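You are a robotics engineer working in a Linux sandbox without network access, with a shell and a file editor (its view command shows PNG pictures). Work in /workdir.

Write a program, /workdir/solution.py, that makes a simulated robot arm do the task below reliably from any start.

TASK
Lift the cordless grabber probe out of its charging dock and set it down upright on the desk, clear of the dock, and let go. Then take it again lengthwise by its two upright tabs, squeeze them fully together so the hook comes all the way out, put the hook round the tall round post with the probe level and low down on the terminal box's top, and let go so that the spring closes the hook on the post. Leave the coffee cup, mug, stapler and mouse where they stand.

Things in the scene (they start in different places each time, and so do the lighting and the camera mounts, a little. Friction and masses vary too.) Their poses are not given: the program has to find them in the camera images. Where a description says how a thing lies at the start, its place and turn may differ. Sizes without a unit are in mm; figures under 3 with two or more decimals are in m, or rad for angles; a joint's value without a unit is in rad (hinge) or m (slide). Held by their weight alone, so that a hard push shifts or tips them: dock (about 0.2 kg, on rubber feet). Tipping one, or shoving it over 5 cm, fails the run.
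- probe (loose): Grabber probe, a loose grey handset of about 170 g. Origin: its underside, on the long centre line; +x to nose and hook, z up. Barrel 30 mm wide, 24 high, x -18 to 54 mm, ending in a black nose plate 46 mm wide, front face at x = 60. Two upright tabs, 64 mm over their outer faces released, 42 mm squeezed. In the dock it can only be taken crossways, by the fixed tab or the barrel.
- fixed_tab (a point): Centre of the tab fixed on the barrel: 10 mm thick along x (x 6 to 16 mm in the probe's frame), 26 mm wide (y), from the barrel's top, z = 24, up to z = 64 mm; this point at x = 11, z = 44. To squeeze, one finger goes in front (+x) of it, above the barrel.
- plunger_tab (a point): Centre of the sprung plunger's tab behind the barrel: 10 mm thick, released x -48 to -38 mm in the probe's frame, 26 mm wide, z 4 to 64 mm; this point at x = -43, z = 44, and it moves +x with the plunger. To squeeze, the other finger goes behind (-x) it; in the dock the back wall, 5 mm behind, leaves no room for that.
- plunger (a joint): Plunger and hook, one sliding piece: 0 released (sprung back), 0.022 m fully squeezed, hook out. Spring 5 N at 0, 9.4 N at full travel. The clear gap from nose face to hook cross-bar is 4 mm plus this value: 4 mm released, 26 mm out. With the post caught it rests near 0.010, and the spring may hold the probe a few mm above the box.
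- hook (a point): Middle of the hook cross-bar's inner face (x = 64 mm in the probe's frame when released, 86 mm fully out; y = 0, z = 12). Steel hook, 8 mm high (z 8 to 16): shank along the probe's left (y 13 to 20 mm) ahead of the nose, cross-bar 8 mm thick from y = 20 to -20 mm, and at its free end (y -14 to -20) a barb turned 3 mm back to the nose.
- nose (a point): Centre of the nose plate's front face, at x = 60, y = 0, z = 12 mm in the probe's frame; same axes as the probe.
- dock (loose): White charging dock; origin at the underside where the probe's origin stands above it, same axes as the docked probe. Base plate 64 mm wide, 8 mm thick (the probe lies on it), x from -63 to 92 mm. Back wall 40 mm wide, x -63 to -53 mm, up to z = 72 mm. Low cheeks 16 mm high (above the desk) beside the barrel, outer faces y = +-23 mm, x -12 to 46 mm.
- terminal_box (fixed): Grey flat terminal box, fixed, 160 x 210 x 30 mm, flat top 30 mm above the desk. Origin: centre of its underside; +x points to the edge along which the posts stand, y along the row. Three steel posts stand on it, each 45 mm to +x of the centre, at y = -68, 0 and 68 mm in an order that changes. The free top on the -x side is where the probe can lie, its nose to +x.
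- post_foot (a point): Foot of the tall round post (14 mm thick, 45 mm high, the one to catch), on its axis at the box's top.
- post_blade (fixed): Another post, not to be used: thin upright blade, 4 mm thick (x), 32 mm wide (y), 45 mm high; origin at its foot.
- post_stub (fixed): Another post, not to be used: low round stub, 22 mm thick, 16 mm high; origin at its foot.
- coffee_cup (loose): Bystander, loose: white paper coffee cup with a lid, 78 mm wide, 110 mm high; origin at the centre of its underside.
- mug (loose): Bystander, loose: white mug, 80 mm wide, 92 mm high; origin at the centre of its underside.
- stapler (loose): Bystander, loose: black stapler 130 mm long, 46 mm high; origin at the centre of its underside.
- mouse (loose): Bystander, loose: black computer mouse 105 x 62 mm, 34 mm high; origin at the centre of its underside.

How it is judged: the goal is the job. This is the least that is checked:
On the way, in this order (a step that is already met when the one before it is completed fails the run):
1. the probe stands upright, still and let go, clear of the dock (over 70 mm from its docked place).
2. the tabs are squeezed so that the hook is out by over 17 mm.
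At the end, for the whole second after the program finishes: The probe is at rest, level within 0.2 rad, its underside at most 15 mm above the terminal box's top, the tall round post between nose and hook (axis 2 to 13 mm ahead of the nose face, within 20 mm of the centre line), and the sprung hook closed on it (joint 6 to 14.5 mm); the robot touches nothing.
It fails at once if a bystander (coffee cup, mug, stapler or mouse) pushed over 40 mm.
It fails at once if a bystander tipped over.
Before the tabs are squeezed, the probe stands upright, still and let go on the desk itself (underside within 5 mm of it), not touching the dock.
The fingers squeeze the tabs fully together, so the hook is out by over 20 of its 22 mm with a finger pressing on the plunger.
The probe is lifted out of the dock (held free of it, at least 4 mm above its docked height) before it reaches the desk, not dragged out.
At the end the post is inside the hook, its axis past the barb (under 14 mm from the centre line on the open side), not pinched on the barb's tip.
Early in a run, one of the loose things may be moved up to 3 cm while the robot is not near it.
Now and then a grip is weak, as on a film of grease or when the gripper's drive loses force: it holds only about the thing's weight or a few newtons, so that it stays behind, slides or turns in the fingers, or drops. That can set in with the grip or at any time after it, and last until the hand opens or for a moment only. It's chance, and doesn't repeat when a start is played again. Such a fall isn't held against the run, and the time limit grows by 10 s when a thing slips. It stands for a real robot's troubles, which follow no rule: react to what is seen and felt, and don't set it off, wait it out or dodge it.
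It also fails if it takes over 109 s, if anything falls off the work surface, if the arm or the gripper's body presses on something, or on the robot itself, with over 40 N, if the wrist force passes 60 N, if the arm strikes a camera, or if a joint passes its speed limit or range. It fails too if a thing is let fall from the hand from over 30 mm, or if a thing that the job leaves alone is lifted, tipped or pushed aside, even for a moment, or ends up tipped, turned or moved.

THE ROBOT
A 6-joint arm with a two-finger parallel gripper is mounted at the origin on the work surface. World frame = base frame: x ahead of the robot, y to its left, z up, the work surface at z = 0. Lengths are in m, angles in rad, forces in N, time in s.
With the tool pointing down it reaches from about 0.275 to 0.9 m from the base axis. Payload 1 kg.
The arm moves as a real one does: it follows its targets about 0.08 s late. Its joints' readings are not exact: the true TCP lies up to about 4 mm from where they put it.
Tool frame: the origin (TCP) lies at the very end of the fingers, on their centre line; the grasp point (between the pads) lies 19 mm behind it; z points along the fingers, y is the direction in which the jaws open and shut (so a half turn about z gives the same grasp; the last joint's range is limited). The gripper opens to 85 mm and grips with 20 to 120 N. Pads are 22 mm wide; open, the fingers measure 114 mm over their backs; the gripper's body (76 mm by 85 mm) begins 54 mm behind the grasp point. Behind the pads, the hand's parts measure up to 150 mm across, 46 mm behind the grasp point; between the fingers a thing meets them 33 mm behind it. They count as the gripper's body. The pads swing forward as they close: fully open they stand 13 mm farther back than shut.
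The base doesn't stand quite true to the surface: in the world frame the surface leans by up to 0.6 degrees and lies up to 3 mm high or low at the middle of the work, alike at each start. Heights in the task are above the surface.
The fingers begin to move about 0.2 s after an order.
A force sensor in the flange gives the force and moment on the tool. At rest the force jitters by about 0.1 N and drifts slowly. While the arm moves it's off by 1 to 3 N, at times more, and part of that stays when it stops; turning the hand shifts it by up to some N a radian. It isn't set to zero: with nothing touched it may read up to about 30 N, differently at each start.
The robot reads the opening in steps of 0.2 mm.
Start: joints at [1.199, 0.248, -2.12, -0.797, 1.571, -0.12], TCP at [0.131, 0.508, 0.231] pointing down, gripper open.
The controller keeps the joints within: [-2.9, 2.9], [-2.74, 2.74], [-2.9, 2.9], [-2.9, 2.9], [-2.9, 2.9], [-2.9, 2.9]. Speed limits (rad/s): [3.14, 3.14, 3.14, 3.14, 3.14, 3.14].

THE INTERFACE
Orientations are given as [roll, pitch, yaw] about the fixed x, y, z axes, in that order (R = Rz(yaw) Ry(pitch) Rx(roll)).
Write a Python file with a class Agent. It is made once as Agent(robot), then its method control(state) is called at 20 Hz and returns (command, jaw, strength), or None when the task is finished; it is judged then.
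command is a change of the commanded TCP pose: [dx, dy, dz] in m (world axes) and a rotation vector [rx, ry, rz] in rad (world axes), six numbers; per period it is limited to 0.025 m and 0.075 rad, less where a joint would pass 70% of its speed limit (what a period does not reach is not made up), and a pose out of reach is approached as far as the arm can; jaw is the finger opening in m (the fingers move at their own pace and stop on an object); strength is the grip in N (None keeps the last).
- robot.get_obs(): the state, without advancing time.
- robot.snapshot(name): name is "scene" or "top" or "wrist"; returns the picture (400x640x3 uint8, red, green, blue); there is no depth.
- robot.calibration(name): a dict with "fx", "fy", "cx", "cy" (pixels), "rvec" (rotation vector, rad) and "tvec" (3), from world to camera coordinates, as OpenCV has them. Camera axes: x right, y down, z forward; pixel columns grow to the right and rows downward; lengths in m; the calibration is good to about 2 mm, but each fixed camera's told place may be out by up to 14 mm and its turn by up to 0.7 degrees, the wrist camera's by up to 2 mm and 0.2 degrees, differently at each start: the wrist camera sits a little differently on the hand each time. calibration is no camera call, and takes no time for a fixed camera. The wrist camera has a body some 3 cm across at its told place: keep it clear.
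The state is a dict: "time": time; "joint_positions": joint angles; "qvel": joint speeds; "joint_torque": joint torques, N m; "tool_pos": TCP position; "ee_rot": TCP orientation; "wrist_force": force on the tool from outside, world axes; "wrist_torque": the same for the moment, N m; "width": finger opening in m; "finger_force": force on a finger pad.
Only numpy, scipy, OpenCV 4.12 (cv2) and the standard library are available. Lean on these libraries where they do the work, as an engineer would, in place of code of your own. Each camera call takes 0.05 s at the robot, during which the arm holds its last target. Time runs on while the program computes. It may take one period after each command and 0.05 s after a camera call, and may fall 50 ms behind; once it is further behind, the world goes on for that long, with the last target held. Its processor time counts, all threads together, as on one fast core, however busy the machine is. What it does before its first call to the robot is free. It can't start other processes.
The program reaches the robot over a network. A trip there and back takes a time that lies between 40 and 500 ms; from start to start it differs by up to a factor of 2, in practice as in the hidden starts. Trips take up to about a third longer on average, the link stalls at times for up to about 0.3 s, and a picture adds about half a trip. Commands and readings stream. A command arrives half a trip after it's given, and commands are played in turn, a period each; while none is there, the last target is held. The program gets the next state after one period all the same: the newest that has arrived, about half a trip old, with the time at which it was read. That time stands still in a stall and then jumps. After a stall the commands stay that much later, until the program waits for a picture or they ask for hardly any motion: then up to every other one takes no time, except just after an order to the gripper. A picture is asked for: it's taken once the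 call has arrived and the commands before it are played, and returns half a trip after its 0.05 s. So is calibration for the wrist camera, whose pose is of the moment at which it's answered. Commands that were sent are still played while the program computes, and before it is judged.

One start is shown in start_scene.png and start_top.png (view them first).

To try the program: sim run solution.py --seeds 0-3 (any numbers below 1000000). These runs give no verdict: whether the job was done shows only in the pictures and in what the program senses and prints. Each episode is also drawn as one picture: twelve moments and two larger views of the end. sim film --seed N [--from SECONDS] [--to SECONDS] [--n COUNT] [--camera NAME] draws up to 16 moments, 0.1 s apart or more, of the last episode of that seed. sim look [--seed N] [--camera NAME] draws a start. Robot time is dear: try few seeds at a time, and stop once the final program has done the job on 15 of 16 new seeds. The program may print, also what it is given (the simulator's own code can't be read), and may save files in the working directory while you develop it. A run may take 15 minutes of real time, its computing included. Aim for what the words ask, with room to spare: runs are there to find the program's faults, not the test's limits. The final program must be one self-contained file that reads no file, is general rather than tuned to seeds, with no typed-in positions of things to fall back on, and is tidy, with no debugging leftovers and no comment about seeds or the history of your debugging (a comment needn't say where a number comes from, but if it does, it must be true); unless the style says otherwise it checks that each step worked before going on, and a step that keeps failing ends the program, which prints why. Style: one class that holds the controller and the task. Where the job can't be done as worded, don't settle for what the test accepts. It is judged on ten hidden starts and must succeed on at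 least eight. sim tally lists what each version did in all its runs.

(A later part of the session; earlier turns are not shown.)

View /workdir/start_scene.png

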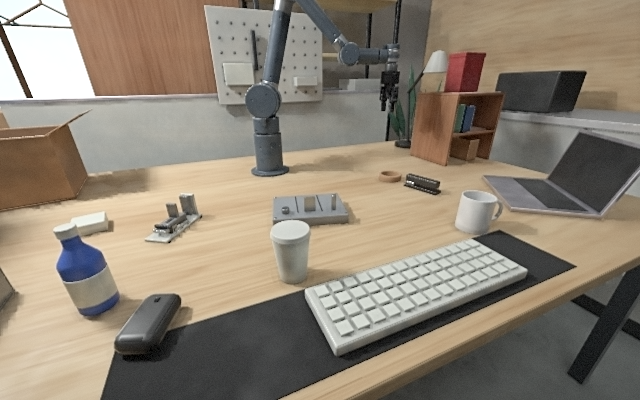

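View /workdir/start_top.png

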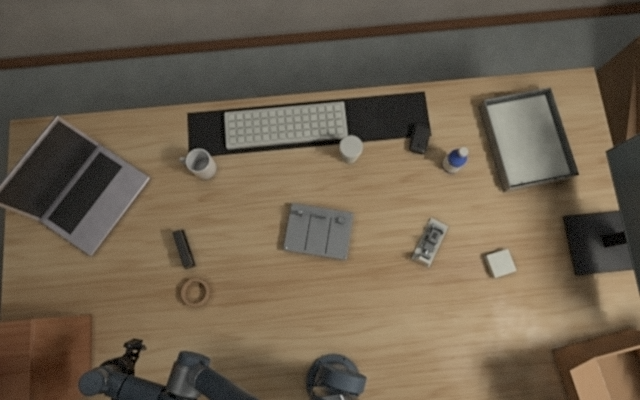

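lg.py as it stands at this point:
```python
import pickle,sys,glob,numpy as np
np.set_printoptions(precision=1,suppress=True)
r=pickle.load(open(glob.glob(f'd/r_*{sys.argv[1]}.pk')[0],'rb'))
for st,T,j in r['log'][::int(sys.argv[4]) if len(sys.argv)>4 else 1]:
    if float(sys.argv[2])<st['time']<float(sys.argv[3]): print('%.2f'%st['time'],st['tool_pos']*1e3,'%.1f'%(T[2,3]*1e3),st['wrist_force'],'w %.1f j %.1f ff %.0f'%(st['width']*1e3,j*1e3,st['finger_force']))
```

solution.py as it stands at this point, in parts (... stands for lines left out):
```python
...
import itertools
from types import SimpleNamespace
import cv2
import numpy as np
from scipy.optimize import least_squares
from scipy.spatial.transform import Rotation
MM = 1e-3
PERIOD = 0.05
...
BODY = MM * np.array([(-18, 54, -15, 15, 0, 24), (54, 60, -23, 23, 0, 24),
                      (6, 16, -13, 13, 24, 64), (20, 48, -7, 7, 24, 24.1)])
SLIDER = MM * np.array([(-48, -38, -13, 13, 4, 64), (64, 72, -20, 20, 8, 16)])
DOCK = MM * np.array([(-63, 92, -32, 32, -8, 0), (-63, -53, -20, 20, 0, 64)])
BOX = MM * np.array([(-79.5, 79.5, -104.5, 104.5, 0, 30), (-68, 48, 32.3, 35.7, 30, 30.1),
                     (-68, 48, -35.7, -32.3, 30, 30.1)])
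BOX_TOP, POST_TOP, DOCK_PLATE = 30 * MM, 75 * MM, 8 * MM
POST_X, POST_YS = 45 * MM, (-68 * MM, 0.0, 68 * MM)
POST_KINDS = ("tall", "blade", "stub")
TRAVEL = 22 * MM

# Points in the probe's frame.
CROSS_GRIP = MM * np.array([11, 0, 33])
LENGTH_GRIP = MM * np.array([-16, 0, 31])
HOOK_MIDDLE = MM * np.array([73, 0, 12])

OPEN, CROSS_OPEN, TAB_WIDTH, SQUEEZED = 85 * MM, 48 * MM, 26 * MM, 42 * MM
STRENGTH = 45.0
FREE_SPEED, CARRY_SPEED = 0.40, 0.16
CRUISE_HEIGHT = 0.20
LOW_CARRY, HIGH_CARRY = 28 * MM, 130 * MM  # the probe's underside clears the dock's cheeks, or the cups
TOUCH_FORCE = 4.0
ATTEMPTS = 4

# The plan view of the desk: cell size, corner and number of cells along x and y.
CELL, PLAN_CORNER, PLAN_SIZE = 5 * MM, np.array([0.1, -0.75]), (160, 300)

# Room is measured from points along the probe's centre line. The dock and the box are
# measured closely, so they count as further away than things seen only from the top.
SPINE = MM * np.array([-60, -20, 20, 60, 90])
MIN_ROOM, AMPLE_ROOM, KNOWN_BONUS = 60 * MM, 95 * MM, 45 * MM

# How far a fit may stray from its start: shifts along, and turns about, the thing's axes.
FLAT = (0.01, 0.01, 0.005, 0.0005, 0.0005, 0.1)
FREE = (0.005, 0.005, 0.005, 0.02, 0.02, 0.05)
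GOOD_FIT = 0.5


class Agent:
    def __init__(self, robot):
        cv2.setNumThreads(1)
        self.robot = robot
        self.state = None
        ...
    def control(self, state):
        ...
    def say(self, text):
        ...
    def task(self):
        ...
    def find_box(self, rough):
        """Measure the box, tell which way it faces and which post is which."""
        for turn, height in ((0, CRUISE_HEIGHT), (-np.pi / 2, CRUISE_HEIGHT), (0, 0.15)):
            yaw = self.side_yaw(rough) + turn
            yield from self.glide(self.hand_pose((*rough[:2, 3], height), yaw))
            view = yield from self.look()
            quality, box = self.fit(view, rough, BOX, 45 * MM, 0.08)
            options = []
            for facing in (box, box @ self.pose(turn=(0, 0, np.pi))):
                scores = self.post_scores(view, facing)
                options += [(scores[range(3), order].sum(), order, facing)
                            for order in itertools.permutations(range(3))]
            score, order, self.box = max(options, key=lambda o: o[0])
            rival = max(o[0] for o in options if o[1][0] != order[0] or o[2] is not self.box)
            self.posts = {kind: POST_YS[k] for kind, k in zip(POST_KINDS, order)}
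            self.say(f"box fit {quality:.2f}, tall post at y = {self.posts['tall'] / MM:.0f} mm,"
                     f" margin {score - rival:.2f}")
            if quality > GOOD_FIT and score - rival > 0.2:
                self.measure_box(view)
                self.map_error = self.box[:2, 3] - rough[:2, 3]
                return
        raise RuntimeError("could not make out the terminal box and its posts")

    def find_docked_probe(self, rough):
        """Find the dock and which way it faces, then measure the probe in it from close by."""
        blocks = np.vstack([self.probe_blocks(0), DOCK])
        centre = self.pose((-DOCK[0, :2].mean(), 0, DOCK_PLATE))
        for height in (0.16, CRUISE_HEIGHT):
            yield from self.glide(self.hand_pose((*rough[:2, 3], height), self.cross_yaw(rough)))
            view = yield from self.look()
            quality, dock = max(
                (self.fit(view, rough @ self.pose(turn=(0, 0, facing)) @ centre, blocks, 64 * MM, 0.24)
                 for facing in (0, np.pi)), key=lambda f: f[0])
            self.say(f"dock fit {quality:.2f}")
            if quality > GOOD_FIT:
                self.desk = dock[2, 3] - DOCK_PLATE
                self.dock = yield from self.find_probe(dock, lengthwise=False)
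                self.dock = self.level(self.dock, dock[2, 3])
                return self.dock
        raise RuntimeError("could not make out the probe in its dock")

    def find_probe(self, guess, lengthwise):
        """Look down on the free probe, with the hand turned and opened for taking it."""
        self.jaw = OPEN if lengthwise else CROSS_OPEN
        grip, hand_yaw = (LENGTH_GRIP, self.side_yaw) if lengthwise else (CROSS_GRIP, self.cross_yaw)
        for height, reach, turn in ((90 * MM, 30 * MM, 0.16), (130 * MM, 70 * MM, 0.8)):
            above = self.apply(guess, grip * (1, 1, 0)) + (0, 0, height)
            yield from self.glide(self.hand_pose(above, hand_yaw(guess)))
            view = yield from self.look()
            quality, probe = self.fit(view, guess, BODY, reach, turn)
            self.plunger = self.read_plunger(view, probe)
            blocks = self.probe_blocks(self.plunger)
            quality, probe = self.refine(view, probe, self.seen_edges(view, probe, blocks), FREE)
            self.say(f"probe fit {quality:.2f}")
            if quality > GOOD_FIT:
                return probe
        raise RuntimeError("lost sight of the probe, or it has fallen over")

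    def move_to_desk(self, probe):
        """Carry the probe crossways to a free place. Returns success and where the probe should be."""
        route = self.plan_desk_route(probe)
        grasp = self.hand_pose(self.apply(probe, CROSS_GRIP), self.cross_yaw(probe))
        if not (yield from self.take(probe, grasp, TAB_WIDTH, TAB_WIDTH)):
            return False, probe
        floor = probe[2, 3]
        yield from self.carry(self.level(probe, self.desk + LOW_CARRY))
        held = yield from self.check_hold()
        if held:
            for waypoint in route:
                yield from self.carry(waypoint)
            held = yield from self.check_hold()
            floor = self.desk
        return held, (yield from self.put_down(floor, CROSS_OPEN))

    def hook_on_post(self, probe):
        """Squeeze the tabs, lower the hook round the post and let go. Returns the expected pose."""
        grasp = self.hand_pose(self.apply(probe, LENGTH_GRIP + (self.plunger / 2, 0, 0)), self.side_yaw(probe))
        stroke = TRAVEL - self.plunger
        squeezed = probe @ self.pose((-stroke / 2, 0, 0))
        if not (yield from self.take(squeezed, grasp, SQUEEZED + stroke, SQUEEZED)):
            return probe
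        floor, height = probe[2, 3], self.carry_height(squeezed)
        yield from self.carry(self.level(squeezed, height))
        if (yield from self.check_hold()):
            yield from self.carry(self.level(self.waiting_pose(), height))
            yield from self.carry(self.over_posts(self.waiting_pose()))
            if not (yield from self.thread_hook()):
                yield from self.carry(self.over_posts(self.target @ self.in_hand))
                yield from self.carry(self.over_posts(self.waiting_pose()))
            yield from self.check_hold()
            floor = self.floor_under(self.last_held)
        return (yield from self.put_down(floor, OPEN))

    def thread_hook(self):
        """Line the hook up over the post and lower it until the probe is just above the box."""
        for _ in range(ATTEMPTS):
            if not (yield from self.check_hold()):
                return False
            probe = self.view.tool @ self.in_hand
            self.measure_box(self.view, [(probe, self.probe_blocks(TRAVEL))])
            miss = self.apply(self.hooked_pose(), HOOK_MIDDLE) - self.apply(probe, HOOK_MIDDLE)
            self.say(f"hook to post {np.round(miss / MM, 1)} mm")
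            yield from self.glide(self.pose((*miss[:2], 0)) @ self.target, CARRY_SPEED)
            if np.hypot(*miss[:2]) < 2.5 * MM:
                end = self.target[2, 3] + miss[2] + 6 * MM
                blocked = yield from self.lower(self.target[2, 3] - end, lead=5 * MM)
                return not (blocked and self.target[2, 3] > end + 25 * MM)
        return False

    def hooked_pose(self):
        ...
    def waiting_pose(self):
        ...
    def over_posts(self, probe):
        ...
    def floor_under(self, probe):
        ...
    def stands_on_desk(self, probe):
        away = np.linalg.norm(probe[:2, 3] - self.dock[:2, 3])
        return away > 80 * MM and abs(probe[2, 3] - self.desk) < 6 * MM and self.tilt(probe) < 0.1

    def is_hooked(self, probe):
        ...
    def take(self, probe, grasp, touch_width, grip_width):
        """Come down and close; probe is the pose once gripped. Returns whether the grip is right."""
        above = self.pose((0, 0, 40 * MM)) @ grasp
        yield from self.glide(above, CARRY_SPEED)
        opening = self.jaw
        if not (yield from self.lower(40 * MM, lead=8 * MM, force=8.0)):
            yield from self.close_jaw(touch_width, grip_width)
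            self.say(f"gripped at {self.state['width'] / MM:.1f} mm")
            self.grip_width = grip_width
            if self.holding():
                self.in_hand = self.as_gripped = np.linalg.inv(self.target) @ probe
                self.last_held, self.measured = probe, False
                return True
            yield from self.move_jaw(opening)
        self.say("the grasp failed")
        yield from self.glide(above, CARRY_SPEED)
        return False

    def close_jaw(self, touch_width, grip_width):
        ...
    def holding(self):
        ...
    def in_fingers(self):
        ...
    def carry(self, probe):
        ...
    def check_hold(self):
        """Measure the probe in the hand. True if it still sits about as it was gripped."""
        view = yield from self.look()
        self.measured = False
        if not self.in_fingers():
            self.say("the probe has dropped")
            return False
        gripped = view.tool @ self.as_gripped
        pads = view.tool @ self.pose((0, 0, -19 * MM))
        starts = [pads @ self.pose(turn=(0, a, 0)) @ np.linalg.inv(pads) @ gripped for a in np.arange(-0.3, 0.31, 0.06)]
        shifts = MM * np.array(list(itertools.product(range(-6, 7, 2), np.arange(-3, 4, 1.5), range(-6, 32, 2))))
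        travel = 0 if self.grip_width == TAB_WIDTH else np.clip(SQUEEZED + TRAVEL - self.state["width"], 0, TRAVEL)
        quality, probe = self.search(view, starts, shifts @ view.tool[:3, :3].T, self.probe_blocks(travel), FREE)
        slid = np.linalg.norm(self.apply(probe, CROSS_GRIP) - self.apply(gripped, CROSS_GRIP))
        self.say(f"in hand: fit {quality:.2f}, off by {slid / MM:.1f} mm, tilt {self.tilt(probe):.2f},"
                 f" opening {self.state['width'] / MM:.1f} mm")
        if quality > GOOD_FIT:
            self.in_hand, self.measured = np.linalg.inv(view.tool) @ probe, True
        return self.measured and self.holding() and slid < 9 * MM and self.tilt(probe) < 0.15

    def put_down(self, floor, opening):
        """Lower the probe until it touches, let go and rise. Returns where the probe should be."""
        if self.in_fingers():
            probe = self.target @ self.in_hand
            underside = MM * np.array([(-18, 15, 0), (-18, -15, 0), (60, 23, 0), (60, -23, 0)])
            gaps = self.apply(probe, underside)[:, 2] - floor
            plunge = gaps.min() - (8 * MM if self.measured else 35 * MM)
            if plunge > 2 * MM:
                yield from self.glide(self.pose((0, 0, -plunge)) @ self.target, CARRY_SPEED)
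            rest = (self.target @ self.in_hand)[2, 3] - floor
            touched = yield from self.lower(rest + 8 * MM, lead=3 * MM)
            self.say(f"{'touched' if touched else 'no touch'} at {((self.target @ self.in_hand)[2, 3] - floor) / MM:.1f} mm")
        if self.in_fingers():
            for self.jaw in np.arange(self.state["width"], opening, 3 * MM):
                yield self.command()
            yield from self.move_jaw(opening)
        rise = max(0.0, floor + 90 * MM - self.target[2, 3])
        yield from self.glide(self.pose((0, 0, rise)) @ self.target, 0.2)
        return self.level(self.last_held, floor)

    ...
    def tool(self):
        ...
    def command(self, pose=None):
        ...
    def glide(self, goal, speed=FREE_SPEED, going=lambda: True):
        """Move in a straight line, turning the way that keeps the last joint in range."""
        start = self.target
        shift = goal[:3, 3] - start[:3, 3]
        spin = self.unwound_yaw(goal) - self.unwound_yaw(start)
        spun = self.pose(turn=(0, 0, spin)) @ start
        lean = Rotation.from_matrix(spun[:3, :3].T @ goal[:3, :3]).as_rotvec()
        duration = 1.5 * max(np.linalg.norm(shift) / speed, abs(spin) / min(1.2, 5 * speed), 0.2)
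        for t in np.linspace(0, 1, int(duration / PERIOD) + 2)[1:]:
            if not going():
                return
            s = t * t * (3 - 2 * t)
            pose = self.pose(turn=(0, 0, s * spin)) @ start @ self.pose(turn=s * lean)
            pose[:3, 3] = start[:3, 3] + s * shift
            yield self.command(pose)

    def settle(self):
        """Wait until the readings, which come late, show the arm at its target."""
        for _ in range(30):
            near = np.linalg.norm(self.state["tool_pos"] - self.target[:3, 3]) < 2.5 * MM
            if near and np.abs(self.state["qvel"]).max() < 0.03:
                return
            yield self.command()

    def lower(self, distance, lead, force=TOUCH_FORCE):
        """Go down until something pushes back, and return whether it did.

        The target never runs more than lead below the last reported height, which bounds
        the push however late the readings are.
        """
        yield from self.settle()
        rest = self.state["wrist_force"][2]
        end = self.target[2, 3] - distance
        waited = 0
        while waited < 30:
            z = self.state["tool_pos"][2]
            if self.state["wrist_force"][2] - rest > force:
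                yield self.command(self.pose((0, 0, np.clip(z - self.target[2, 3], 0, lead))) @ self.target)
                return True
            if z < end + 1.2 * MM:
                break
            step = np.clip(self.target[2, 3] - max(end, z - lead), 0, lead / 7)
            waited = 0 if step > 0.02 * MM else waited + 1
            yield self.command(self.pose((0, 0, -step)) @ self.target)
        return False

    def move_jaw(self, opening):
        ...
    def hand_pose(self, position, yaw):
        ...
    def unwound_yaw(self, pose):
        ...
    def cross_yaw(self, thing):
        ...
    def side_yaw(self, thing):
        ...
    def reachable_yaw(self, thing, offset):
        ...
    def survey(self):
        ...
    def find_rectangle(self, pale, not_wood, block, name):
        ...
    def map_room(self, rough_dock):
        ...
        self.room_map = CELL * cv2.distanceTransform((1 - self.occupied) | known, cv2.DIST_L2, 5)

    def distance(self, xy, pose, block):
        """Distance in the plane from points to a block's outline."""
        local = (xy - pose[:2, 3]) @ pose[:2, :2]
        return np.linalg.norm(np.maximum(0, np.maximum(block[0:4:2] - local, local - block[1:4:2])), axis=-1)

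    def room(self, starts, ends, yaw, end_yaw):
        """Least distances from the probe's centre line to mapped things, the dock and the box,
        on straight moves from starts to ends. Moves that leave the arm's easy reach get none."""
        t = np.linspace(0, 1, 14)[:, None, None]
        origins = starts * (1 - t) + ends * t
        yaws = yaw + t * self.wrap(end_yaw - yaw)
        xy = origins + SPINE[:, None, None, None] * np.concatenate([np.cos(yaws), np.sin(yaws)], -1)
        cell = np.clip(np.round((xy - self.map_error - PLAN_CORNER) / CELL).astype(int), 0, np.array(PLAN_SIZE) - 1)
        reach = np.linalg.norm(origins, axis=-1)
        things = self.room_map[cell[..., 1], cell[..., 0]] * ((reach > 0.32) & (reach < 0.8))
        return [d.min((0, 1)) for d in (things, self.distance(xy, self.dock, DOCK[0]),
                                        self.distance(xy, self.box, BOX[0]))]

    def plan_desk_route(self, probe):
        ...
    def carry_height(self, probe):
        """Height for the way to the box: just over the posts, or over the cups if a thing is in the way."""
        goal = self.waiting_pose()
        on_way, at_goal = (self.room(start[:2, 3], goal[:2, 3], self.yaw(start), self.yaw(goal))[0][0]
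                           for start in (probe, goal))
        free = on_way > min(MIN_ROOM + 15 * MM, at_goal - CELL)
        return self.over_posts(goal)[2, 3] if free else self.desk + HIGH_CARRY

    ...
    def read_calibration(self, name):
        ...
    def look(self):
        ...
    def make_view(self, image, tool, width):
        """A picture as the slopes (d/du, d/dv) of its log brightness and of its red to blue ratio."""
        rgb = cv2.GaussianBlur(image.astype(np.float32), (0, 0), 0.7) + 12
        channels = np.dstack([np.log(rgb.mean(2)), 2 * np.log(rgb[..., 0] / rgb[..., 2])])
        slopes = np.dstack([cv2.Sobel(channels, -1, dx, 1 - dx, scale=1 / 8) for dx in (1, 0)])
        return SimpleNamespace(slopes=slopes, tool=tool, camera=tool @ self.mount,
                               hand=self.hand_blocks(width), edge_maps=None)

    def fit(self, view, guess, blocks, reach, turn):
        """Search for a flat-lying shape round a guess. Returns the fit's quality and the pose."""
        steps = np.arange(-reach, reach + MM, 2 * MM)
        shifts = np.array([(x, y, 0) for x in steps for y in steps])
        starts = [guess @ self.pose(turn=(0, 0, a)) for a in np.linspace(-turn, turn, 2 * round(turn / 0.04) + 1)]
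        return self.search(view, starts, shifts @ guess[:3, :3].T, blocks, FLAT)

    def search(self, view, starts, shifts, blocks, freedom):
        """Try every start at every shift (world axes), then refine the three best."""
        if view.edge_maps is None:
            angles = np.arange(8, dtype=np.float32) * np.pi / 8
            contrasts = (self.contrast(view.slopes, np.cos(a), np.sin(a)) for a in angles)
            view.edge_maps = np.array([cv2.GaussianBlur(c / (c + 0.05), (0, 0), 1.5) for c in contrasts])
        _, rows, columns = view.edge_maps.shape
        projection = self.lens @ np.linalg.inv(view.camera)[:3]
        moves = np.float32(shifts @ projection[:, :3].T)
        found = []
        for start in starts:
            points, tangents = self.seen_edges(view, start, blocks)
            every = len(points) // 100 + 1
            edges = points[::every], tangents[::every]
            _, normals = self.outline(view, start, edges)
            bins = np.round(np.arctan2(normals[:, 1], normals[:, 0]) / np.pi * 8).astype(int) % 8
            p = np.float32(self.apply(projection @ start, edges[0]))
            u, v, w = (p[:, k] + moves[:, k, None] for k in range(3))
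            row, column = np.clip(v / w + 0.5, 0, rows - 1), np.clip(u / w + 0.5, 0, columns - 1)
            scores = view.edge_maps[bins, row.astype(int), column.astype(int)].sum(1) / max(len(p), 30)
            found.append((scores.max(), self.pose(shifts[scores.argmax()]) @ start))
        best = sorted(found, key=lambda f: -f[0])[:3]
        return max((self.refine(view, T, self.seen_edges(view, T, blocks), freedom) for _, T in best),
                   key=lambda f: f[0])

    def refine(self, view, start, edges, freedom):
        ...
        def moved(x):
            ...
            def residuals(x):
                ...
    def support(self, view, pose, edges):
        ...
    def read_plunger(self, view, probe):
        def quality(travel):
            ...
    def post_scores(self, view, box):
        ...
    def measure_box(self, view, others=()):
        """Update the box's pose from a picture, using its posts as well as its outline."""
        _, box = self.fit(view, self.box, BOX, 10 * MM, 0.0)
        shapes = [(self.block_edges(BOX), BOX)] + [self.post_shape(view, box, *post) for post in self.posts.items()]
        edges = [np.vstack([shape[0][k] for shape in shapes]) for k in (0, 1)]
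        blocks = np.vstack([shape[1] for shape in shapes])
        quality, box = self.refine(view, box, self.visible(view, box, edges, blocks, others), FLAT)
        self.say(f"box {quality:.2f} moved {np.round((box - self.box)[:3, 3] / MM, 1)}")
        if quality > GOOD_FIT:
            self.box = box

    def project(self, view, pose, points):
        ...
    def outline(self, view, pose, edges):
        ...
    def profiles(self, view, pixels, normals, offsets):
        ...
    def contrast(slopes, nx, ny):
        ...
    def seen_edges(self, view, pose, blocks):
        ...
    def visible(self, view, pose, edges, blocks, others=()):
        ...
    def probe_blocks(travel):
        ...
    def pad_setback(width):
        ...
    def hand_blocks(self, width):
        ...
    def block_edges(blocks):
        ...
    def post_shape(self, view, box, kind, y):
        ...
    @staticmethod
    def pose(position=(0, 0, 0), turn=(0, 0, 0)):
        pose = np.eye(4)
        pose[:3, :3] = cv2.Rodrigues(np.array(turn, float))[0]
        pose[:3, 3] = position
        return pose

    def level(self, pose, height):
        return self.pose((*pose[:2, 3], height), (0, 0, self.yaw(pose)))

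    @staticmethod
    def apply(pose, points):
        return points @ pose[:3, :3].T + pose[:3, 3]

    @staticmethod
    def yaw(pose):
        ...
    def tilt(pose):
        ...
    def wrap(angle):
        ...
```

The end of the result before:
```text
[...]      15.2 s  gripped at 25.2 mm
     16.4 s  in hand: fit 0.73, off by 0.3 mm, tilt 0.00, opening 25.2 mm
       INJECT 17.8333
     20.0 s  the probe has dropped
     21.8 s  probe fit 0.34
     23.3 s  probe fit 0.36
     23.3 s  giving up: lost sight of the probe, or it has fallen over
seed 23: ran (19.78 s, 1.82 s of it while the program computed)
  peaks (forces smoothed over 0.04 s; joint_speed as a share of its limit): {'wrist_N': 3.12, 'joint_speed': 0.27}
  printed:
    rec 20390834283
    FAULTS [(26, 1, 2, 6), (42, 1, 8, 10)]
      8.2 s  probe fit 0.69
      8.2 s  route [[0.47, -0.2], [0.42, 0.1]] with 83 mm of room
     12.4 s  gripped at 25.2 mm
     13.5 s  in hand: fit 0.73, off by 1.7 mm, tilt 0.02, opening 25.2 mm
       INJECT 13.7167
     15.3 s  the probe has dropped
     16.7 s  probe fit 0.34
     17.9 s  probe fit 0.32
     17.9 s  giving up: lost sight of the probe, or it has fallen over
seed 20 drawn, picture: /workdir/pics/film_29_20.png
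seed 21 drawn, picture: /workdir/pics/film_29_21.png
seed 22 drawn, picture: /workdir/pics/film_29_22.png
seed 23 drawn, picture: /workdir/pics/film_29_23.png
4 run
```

```bash
cd /workdir; python3 - <<'E'
import pickle,glob,numpy as np,cv2
T=[]
for n in ('919448','147771','834283'):
    r=pickle.load(open(glob.glob(f'd/r_*{n}.pk')[0],'rb'));T.append(np.hstack([v[1][...,::-1] for v in r['views'][-3:]]))
cv2.imwrite('m.png',np.vstack(T))
E
python3 lg.py 147771 17.5 20
```

View /workdir/m.png

```text
17.54 [ 450.8 -289.9   56.1] 57.1 [ -6.7 -15.  -32.1] w 25.2 j 0.0 ff 44
17.60 [ 452.1 -287.    56.4] 57.1 [ -7.3 -17.  -32.2] w 25.2 j 0.0 ff 44
17.65 [ 454.2 -283.    56.8] 57.1 [ -5.8 -15.8 -32.5] w 25.2 j 0.0 ff 44
17.71 [ 456.1 -278.4   56.9] 57.1 [ -5.8 -14.8 -32.4] w 25.2 j 0.0 ff 44
17.76 [ 456.4 -277.1   56.8] 57.1 [ -6.  -15.7 -32.1] w 25.2 j 0.0 ff 44
17.80 [ 456.6 -276.7   56.9] 57.1 [ -6.7 -15.9 -31.7] w 25.2 j 0.0 ff 44
17.83 [ 456.6 -276.7   57. ] 57.1 [ -6.8 -15.8 -31.6] w 25.2 j 0.0 ff 44
17.88 [ 456.7 -276.2   57.1] 57.1 [ -7.  -16.  -31.9] w 25.2 j 0.0 ff 44
17.96 [ 456.7 -274.    57.2] 57.1 [ -7.3 -15.7 -31.8] w 25.2 j 0.0 ff 44
18.01 [ 456.8 -271.8   57.1] 57.1 [ -7.1 -16.  -32.2] w 25.2 j 0.0 ff 44
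18.04 [ 456.9 -270.    57.1] 57.1 [ -7.2 -16.2 -32.1] w 25.2 j 0.0 ff 44
18.09 [ 457.1 -267.    57.1] 57.1 [ -7.  -16.5 -32.4] w 25.2 j 0.0 ff 44
18.14 [ 457.3 -263.5   57.2] 57.1 [ -7.2 -15.8 -33. ] w 25.2 j 0.0 ff 44
18.17 [ 457.5 -261.6   57.2] 57.1 [ -7.1 -16.2 -32.2] w 25.2 j 0.0 ff 44
18.22 [ 457.8 -257.5   57.2] 57.1 [ -6.8 -16.2 -32. ] w 25.2 j 0.0 ff 44
18.27 [ 458.1 -253.    57.2] 57.1 [ -6.4 -15.6 -32. ] w 25.2 j 0.0 ff 44
18.35 [ 458.7 -244.7   57.2] 57.1 [ -6.6 -16.2 -32.2] w 25.2 j 0.0 ff 44
18.39 [ 459.  -240.2   57.2] 57.1 [ -5.5 -15.4 -32.6] w 25.2 j 0.0 ff 44
18.44 [ 459.4 -234.6   57.2] 57.1 [ -6.1 -16.1 -32.1] w 25.2 j 0.0 ff 44
18.49 [ 459.7 -228.6   57.2] 57.1 [ -5.8 -16.4 -32.6] w 25.2 j 0.0 ff 44
18.55 [ 460.5 -221.5   57.6] 57.1 [ -5.6 -16.1 -30. ] w 31.2 j 0.0 ff 0
18.60 [ 461.4 -215.3   58. ] 57.1 [ -6.2 -15.7 -29.6] w 34.0 j 0.0 ff 0
18.62 [ 461.6 -212.2   58.1] 57.1 [ -4.1 -15.6 -32. ] w 34.0 j 0.0 ff 2
18.68 [ 462.  -205.5   58.1] 57.1 [ -7.5 -16.8 -29.6] w 34.0 j 0.0 ff 0
18.73 [ 462.4 -198.3   58.1] 57.1 [ -6.2 -17.1 -29.1] w 34.0 j 0.0 ff 0
18.79 [ 462.8 -188.2   57.7] 57.1 [ -6.4 -16.4 -29.1] w 34.0 j 0.0 ff 0
18.84 [ 463.1 -180.5   57.5] 57.1 [ -6.1 -16.5 -30.2] w 29.2 j 0.0 ff 0
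18.90 [ 463.3 -171.3   57.1] 57.1 [ -6.3 -15.9 -31.6] w 20.7 j 0.0 ff 0
18.90 [ 463.3 -171.3   57.1] 57.1 [ -6.3 -15.9 -31.6] w 20.7 j 0.0 ff 0
18.90 [ 463.3 -171.3   57.1] 57.1 [ -6.3 -15.9 -31.6] w 20.7 j 0.0 ff 0
18.90 [ 463.3 -171.3   57.1] 57.1 [ -6.3 -15.9 -31.6] w 20.7 j 0.0 ff 0
19.07 [ 465.1 -144.    57.1] 57.1 [ -6.8 -16.4 -30.3] w 0.0 j 0.0 ff 0
19.13 [ 465.7 -134.7   57.2] 57.1 [ -7.1 -16.1 -29.2] w 0.0 j 0.0 ff 0
19.18 [ 466.2 -126.7   57.2] 57.1 [ -6.4 -15.6 -30.1] w 0.0 j 0.0 ff 0
19.23 [ 466.7 -118.8   57.2] 57.1 [ -6.8 -15.6 -30.6] w 0.0 j 0.0 ff 0
19.28 [ 467.  -111.8   57.1] 57.1 [ -6.7 -13.  -30.3] w 0.0 j 0.0 ff 0
19.35 [ 467.4 -107.6   57.2] 57.1 [ -6.7 -18.6 -30. ] w 0.0 j 0.0 ff 0
19.40 [468.2 -99.2  57.3] 58.7 [ -6.7 -15.3 -30.7] w 0.0 j 0.0 ff 0
```

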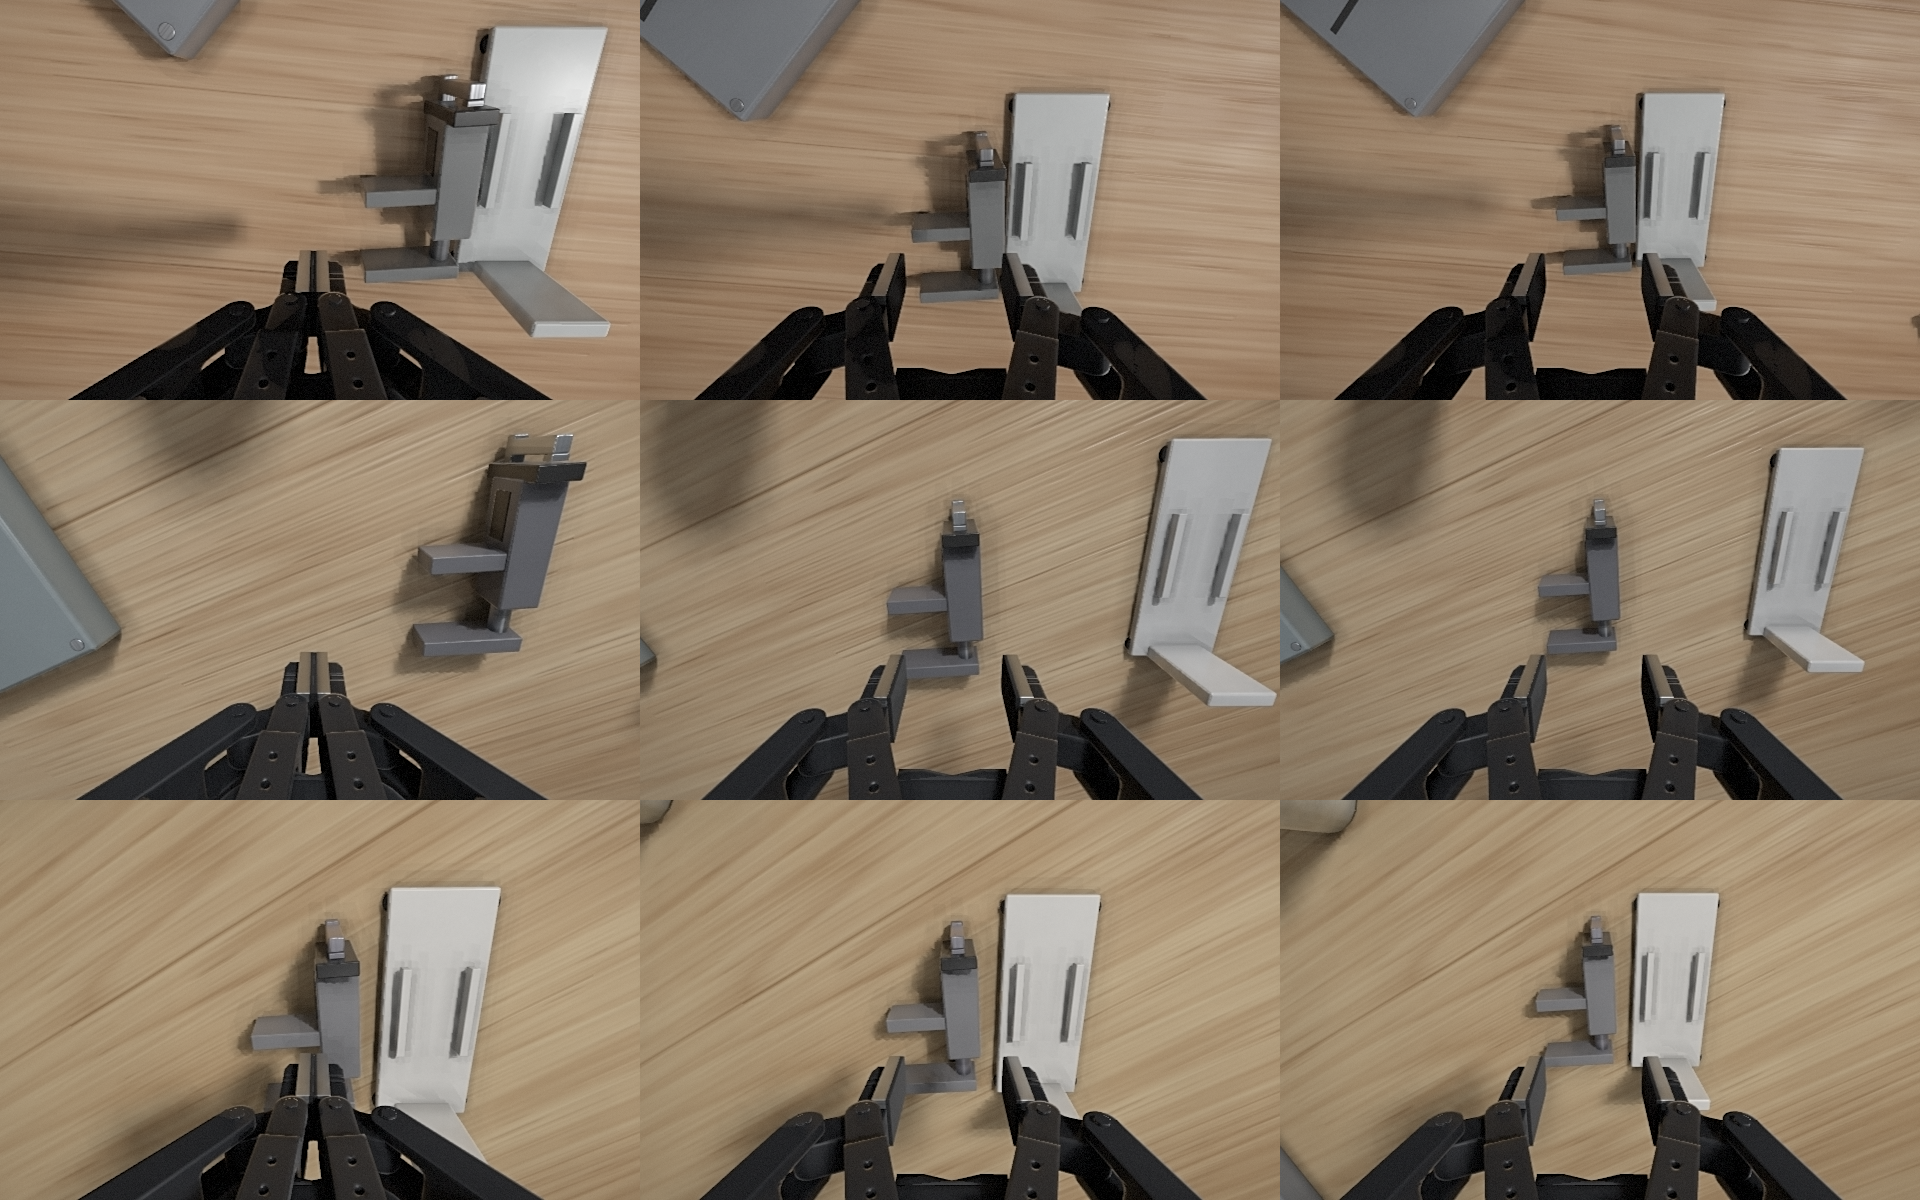

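```bash
cd /workdir; python3 - <<'E'
s=open('solution.py').read()
def rep(a,b):
    global s
    assert s.count(a)==1,(a,s.count(a))
    s=s.replace(a,b)
a=s.index("    def find_probe(self"); b=s.index("    def move_to_desk(self")
s=s[:a]+'''    def find_probe(self, guess, lengthwise):
        """Measure the free probe, standing it up first if it has fallen on its side."""
        for _ in range(ATTEMPTS):
            probe = yield from self.locate_probe(guess, lengthwise)
            if self.tilt(probe) < 0.8:
                return probe
            self.say("the probe lies on its side")
            guess = yield from self.stand_up(probe)
        raise RuntimeError("could not stand the probe up again")

    def locate_probe(self, guess, lengthwise):
        """Look with the hand turned and opened for taking the probe: close by, then more widely."""
        self.jaw = OPEN if lengthwise else CROSS_OPEN
        grip, hand_yaw = (LENGTH_GRIP, self.side_yaw) if lengthwise else (CROSS_GRIP, self.cross_yaw)
        floors = [self.desk] + [top for thing, block, top in ((self.box, BOX[0], self.box[2, 3] + BOX_TOP),
                                                              (self.dock, DOCK[0], self.dock[2, 3]))
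                                if self.distance(guess[:2, 3], thing, block) < 50 * MM]
        fallen = [self.level(guess, floor + height) @ self.pose(turn=(0, pitch, 0)) @ self.pose(turn=(roll, 0, 0))
                  for floor in floors for roll, pitch, height in RESTING_POSES]
        for height, starts, reach, turn, enough in ((90 * MM, [guess], 30 * MM, 0.16, GOOD_FIT),
                                                    (130 * MM, fallen, 66 * MM, 0.6, FAIR_FIT)):
            above = self.apply(guess, grip * (1, 1, 0)) + (0, 0, height)
            yield from self.glide(self.hand_pose(above, hand_yaw(guess)))
            view = yield from self.look()
            quality, probe = self.search_flat(view, starts, BODY, reach, turn, FREE)
            self.plunger = self.read_plunger(view, probe)
            quality, probe = self.refine(view, probe, self.seen_edges(view, probe, self.probe_blocks(self.plunger)), FREE)
            self.say(f"probe fit {quality:.2f}, tilt {self.tilt(probe):.2f}")
            if quality > enough:
                return probe
        raise RuntimeError("lost sight of the probe")

    def stand_up(self, probe):
        """Pinch the lying probe's fixed tab with a leaning hand and roll it until it falls upright."""
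        tab = self.apply(probe, PINCH_GRIP)
        outward = np.arctan2(probe[1, 2], probe[0, 2])
        under_hand = tab[:2] + 80 * MM * probe[:2, 2]
        things, dock, _ = self.room(under_hand, under_hand, outward, outward, reach=(0, np.inf))
        if things[0] < 45 * MM or dock[0] < 5 * MM:
            raise RuntimeError("the probe has fallen where there is no room to stand it up")
        grasp = self.hand_pose(tab, self.reachable_yaw(self.pose(tab), outward + np.pi))
        axis = np.cross(probe[:3, 2], (0, 0, 1))
        axis /= np.linalg.norm(axis)
        grasp[:3, :3] = self.pose(turn=-np.pi / 4 * axis)[:3, :3] @ grasp[:3, :3]
        self.jaw = PINCH_OPEN
        yield from self.glide(self.pose((0, 0, self.target[2, 3] - tab[2])) @ grasp)
        floor = self.floor_under(probe)
        if not (yield from self.take(probe, grasp, TAB_THICKNESS, TAB_THICKNESS)):
            yield from self.glide(self.pose((0, 0, 60 * MM)) @ self.target)
            return self.level(probe, floor)
        raised = self.pose((0, 0, floor + 65 * MM - tab[2])) @ grasp
        yield from self.glide(raised, CARRY_SPEED, self.in_fingers)
        rolled = raised.copy()
        rolled[:3, :3] = self.pose(turn=1.3 * axis)[:3, :3] @ raised[:3, :3]
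        yield from self.glide(rolled, CARRY_SPEED, self.in_fingers)
        yield from self.check_hold()
        return (yield from self.put_down(self.floor_under(self.last_held), PINCH_OPEN))

'''+s[b:]
rep("""            quality, dock = max(
                (self.fit(view, rough @ self.pose(turn=(0, 0, facing)) @ centre, blocks, 64 * MM, 0.24)
                 for facing in (0, np.pi)), key=lambda f: f[0])
""","""            starts = [rough @ self.pose(turn=(0, 0, facing)) @ centre for facing in (0, np.pi)]
            quality, self.dock = self.search_flat(view, starts, blocks, 64 * MM, 0.24, FLAT)
""")
rep("""                self.desk = dock[2, 3] - DOCK_PLATE
                self.dock = yield from self.find_probe(dock, lengthwise=False)
                self.dock = self.level(self.dock, dock[2, 3])
""","""                self.desk = self.dock[2, 3] - DOCK_PLATE
                probe = yield from self.locate_probe(self.dock, lengthwise=False)
                self.dock = self.level(probe, self.dock[2, 3])
""")
rep("self.fit(view, rough, BOX, 45 * MM, 0.08)","self.search_flat(view, [rough], BOX, 46 * MM, 0.1, FLAT)")
rep("self.fit(view, self.box, BOX, 10 * MM, 0.0)","self.search_flat(view, [self.box], BOX, 10 * MM, 0.0, FLAT)")
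a=s.index("    def fit(self"); b=s.index("    def search(self")
s=s[:a]+'''    def search_flat(self, view, guesses, blocks, reach, turn, freedom):
        """Slide and turn each guess in the horizontal plane. Returns the best quality and pose."""
        steps = np.arange(-reach, reach + MM, 2 * MM)
        shifts = np.array([(x, y, 0) for x in steps for y in steps])
        starts = [self.turned(guess, (0, 0, angle)) for guess in guesses
                  for angle in np.linspace(-turn, turn, 2 * round(turn / 0.05) + 1)]
        return self.search(view, starts, shifts, blocks, freedom)

'''+s[b:]
rep('then refine the three best."""','then refine the best few."""')
rep("best = sorted(found, key=lambda f: -f[0])[:3]","best = sorted(found, key=lambda f: -f[0])[:3 + len(starts) // 30]")
rep("""        grasp = self.hand_pose(tab, self.reachable_yaw(self.pose(tab), outward + np.pi))
""","")
rep("""        grasp[:3, :3] = self.pose(turn=-np.pi / 4 * axis)[:3, :3] @ grasp[:3, :3]
""","""        grasp = self.turned(self.hand_pose(tab, self.reachable_yaw(self.pose(tab), outward + np.pi)), -np.pi / 4 * axis)
""")
rep("""        rolled = raised.copy()
        rolled[:3, :3] = self.pose(turn=1.3 * axis)[:3, :3] @ raised[:3, :3]
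        yield from self.glide(rolled, CARRY_SPEED, self.in_fingers)
""","""        yield from self.glide(self.turned(raised, 1.3 * axis), CARRY_SPEED, self.in_fingers)
""")
rep("""    def level(self, pose, height):
        return self.pose((*pose[:2, 3], height), (0, 0, self.yaw(pose)))
""",'''    def turned(self, pose, turn):
        """The pose turned where it stands by a rotation vector in world axes."""
        return self.pose(pose[:3, 3], turn) @ self.pose(-pose[:3, 3]) @ pose

    def level(self, pose, height):
        return self.pose((*pose[:2, 3], height), (0, 0, self.yaw(pose)))

    def straightened(self, probe, grip):
        """The probe as the closing pads leave it: level, with the grip point where it was."""
        return self.pose(self.apply(probe, grip), (0, 0, self.yaw(probe))) @ self.pose(-grip)
''')
rep("""        if not (yield from self.take(probe, grasp, TAB_WIDTH, TAB_WIDTH)):
            return False, probe
""","""        if not (yield from self.take(self.straightened(probe, CROSS_GRIP), grasp, TAB_WIDTH, TAB_WIDTH)):
            return False, probe
""")
rep("""        grasp = self.hand_pose(self.apply(probe, LENGTH_GRIP + (self.plunger / 2, 0, 0)), self.side_yaw(probe))
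        stroke = TRAVEL - self.plunger
        squeezed = probe @ self.pose((-stroke / 2, 0, 0))
""","""        grip, stroke = LENGTH_GRIP + (self.plunger / 2, 0, 0), TRAVEL - self.plunger
        grasp = self.hand_pose(self.apply(probe, grip), self.side_yaw(probe))
        squeezed = self.straightened(probe, grip) @ self.pose((-stroke / 2, 0, 0))
""")
rep("""        away = np.linalg.norm(probe[:2, 3] - self.dock[:2, 3])
        return away > 80 * MM and""","""        from_dock = self.room(probe[:2, 3], probe[:2, 3], self.yaw(probe), self.yaw(probe))[1][0]
        return from_dock > 45 * MM and""")
rep("def room(self, starts, ends, yaw, end_yaw):","def room(self, starts, ends, yaw, end_yaw, reach=EASY_REACH):")
rep("Moves that leave the arm's easy reach get none.","Moves that leave the given reach get none.")
rep("""        reach = np.linalg.norm(origins, axis=-1)
        things = self.room_map[cell[..., 1], cell[..., 0]] * ((reach > 0.32) & (reach < 0.8))
""","""        radius = np.linalg.norm(origins, axis=-1)
        things = self.room_map[cell[..., 1], cell[..., 0]] * ((radius > reach[0]) & (radius < reach[1]))
""")
rep("""        on_way, at_goal = (self.room(start[:2, 3], goal[:2, 3], self.yaw(start), self.yaw(goal))[0][0]
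""","""        on_way, at_goal = (self.room(start[:2, 3], goal[:2, 3], self.yaw(start), self.yaw(goal), (0, np.inf))[0][0]
""")
rep("CRUISE_HEIGHT = 0.20\n","CRUISE_HEIGHT, EASY_REACH = 0.20, (0.31, 0.80)\n")
rep("LOW_CARRY, HIGH_CARRY = 28 * MM, 130 * MM  # the probe's underside clears the dock's cheeks, or the cups\n",
"""# Heights of the carried probe's underside. From the low one a dropped probe falls clear of
# the fingertips, which would else push it over; the high one clears the cups.
LOW_CARRY, HIGH_CARRY = 38 * MM, 130 * MM
""")
rep("HOOK_MIDDLE = MM","PINCH_GRIP = MM * np.array([11, 0, 43])\nHOOK_MIDDLE = MM")
rep("OPEN, CROSS_OPEN, TAB_WIDTH, SQUEEZED = 85 * MM, 48 * MM, 26 * MM, 42 * MM\n","""# Ways in which a dropped probe comes to rest: roll, pitch and its origin's height.
RESTING_POSES = ((0, 0, 0), (np.pi / 2, -0.095, 18 * MM), (-np.pi / 2, -0.095, 18 * MM),
                 (0.3, 0, 5 * MM), (-0.3, 0, 5 * MM), (0, -0.25, 9 * MM))

OPEN, CROSS_OPEN, PINCH_OPEN = 85 * MM, 48 * MM, 32 * MM
SQUEEZED, TAB_WIDTH, TAB_THICKNESS = 42 * MM, 26 * MM, 10 * MM
""")
rep("GOOD_FIT = 0.5\n","GOOD_FIT, FAIR_FIT = 0.52, 0.46\n")
rep("""        if quality > GOOD_FIT:
            self.in_hand,""","""        if quality > FAIR_FIT:
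            self.in_hand,""")
rep("travel = 0 if self.grip_width == TAB_WIDTH else np.clip(SQUEEZED + TRAVEL - self.state[\"width\"], 0, TRAVEL)",
    "travel = np.clip(SQUEEZED + TRAVEL - self.state[\"width\"], 0, TRAVEL) if self.grip_width == SQUEEZED else 0")
rep("""        duration = 1.5 * max(np.linalg.norm(shift) / speed, abs(spin) / min(1.2, 5 * speed), 0.2)
""","""        angle = np.hypot(spin, 1.5 * np.linalg.norm(lean))
        duration = 1.5 * max(np.linalg.norm(shift) / speed, angle / min(1.2, 6 * speed), 0.2)
""")
rep("def lower(self, distance, lead, force=TOUCH_FORCE):","def lower(self, distance, lead, force=TOUCH_FORCE, going=lambda: True):")
rep("while waited < 30:","while waited < 30 and going():")
rep("lead=5 * MM)","lead=5 * MM, going=self.in_fingers)")
rep("lead=3 * MM)","lead=3 * MM, going=self.in_fingers)")
rep("""        self.say(f"box {quality:.2f} moved {np.round((box - self.box)[:3, 3] / MM, 1)}")\n""","")
rep("""        view = yield from self.look()
        self.measured = False
        if not self.in_fingers():
            self.say("the probe has dropped")
            return False
""","""        self.measured = False
        view = (yield from self.look()) if self.in_fingers() else None
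        if view is None or not self.in_fingers():
            return False
""")
rep("""            yield from self.move_jaw(opening)
        rise =""","""            yield from self.move_jaw(opening)
        else:
            self.say("the probe has dropped")
        rise =""")
open('solution.py','w').write(s)
E
cat > t5.py <<'E'
import pickle,glob,time
from solution import *
np.set_printoptions(precision=3,suppress=True)
def drain(g):
    try:
        while True: next(g)
    except StopIteration as e: return e.value
T=[]
for n in ('919448','147771','834283'):
    r=pickle.load(open(glob.glob(f'd/r_*{n}.pk')[0],'rb'));a=Agent(None);a.mount=r['mount'];a.lens=r['lens'];a.state={'time':0}
    a.box=[x for x in r['fits'] if x[0]==0][-1][2];a.dock=max([x for x in r['fits'] if x[0]==1],key=lambda x:x[1])[2];a.desk=a.dock[2,3]-.008
    V=[a.make_view(*v[1:]) for v in r['views'][-2:]];it=iter(V);a.target=V[0].tool
    def look():
        return next(it)
        yield
    a.look=look
    g=a.level(V[0].tool,a.desk)@a.pose((-.011,0,0));t=time.time()
    P=drain(a.locate_probe(g,False));print(time.time()-t,P[2,3]-a.desk,Rotation.from_matrix(P[:3,:3]).as_euler('xyz'),a.apply(P,PINCH_GRIP)[2]-a.desk)
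    im=cv2.resize(r['views'][-1][1][...,::-1],None,fx=3,fy=3)
    for p in a.project(V[1],P,a.seen_edges(V[1],P,a.probe_blocks(a.plunger))[0])*3+1: cv2.circle(im,tuple(p.astype(int)),1,(0,0,255),-1)
    T.append(im[250:900,700:1200])
cv2.imwrite('m.png',np.hstack(T))
E
OMP_NUM_THREADS=1 python3 t5.py
```

View /workdir/m.png

```text
  0.0 s  probe fit 0.46, tilt 0.07
  0.0 s  probe fit 0.74, tilt 1.58
5.561175107955933 0.013670296476425342 [-1.579 -0.061  0.156] 0.014004856780078592
  0.0 s  probe fit 0.35, tilt 0.01
  0.0 s  probe fit 0.70, tilt 1.57
2.980501651763916 0.012521013535533181 [-1.57  -0.055 -0.327] 0.013178056116334585
  0.0 s  probe fit 0.33, tilt 0.03
  0.0 s  probe fit 0.70, tilt 1.55
4.089752912521362 0.013724447942853414 [-1.548 -0.063 -0.449] 0.01538536251811948
```

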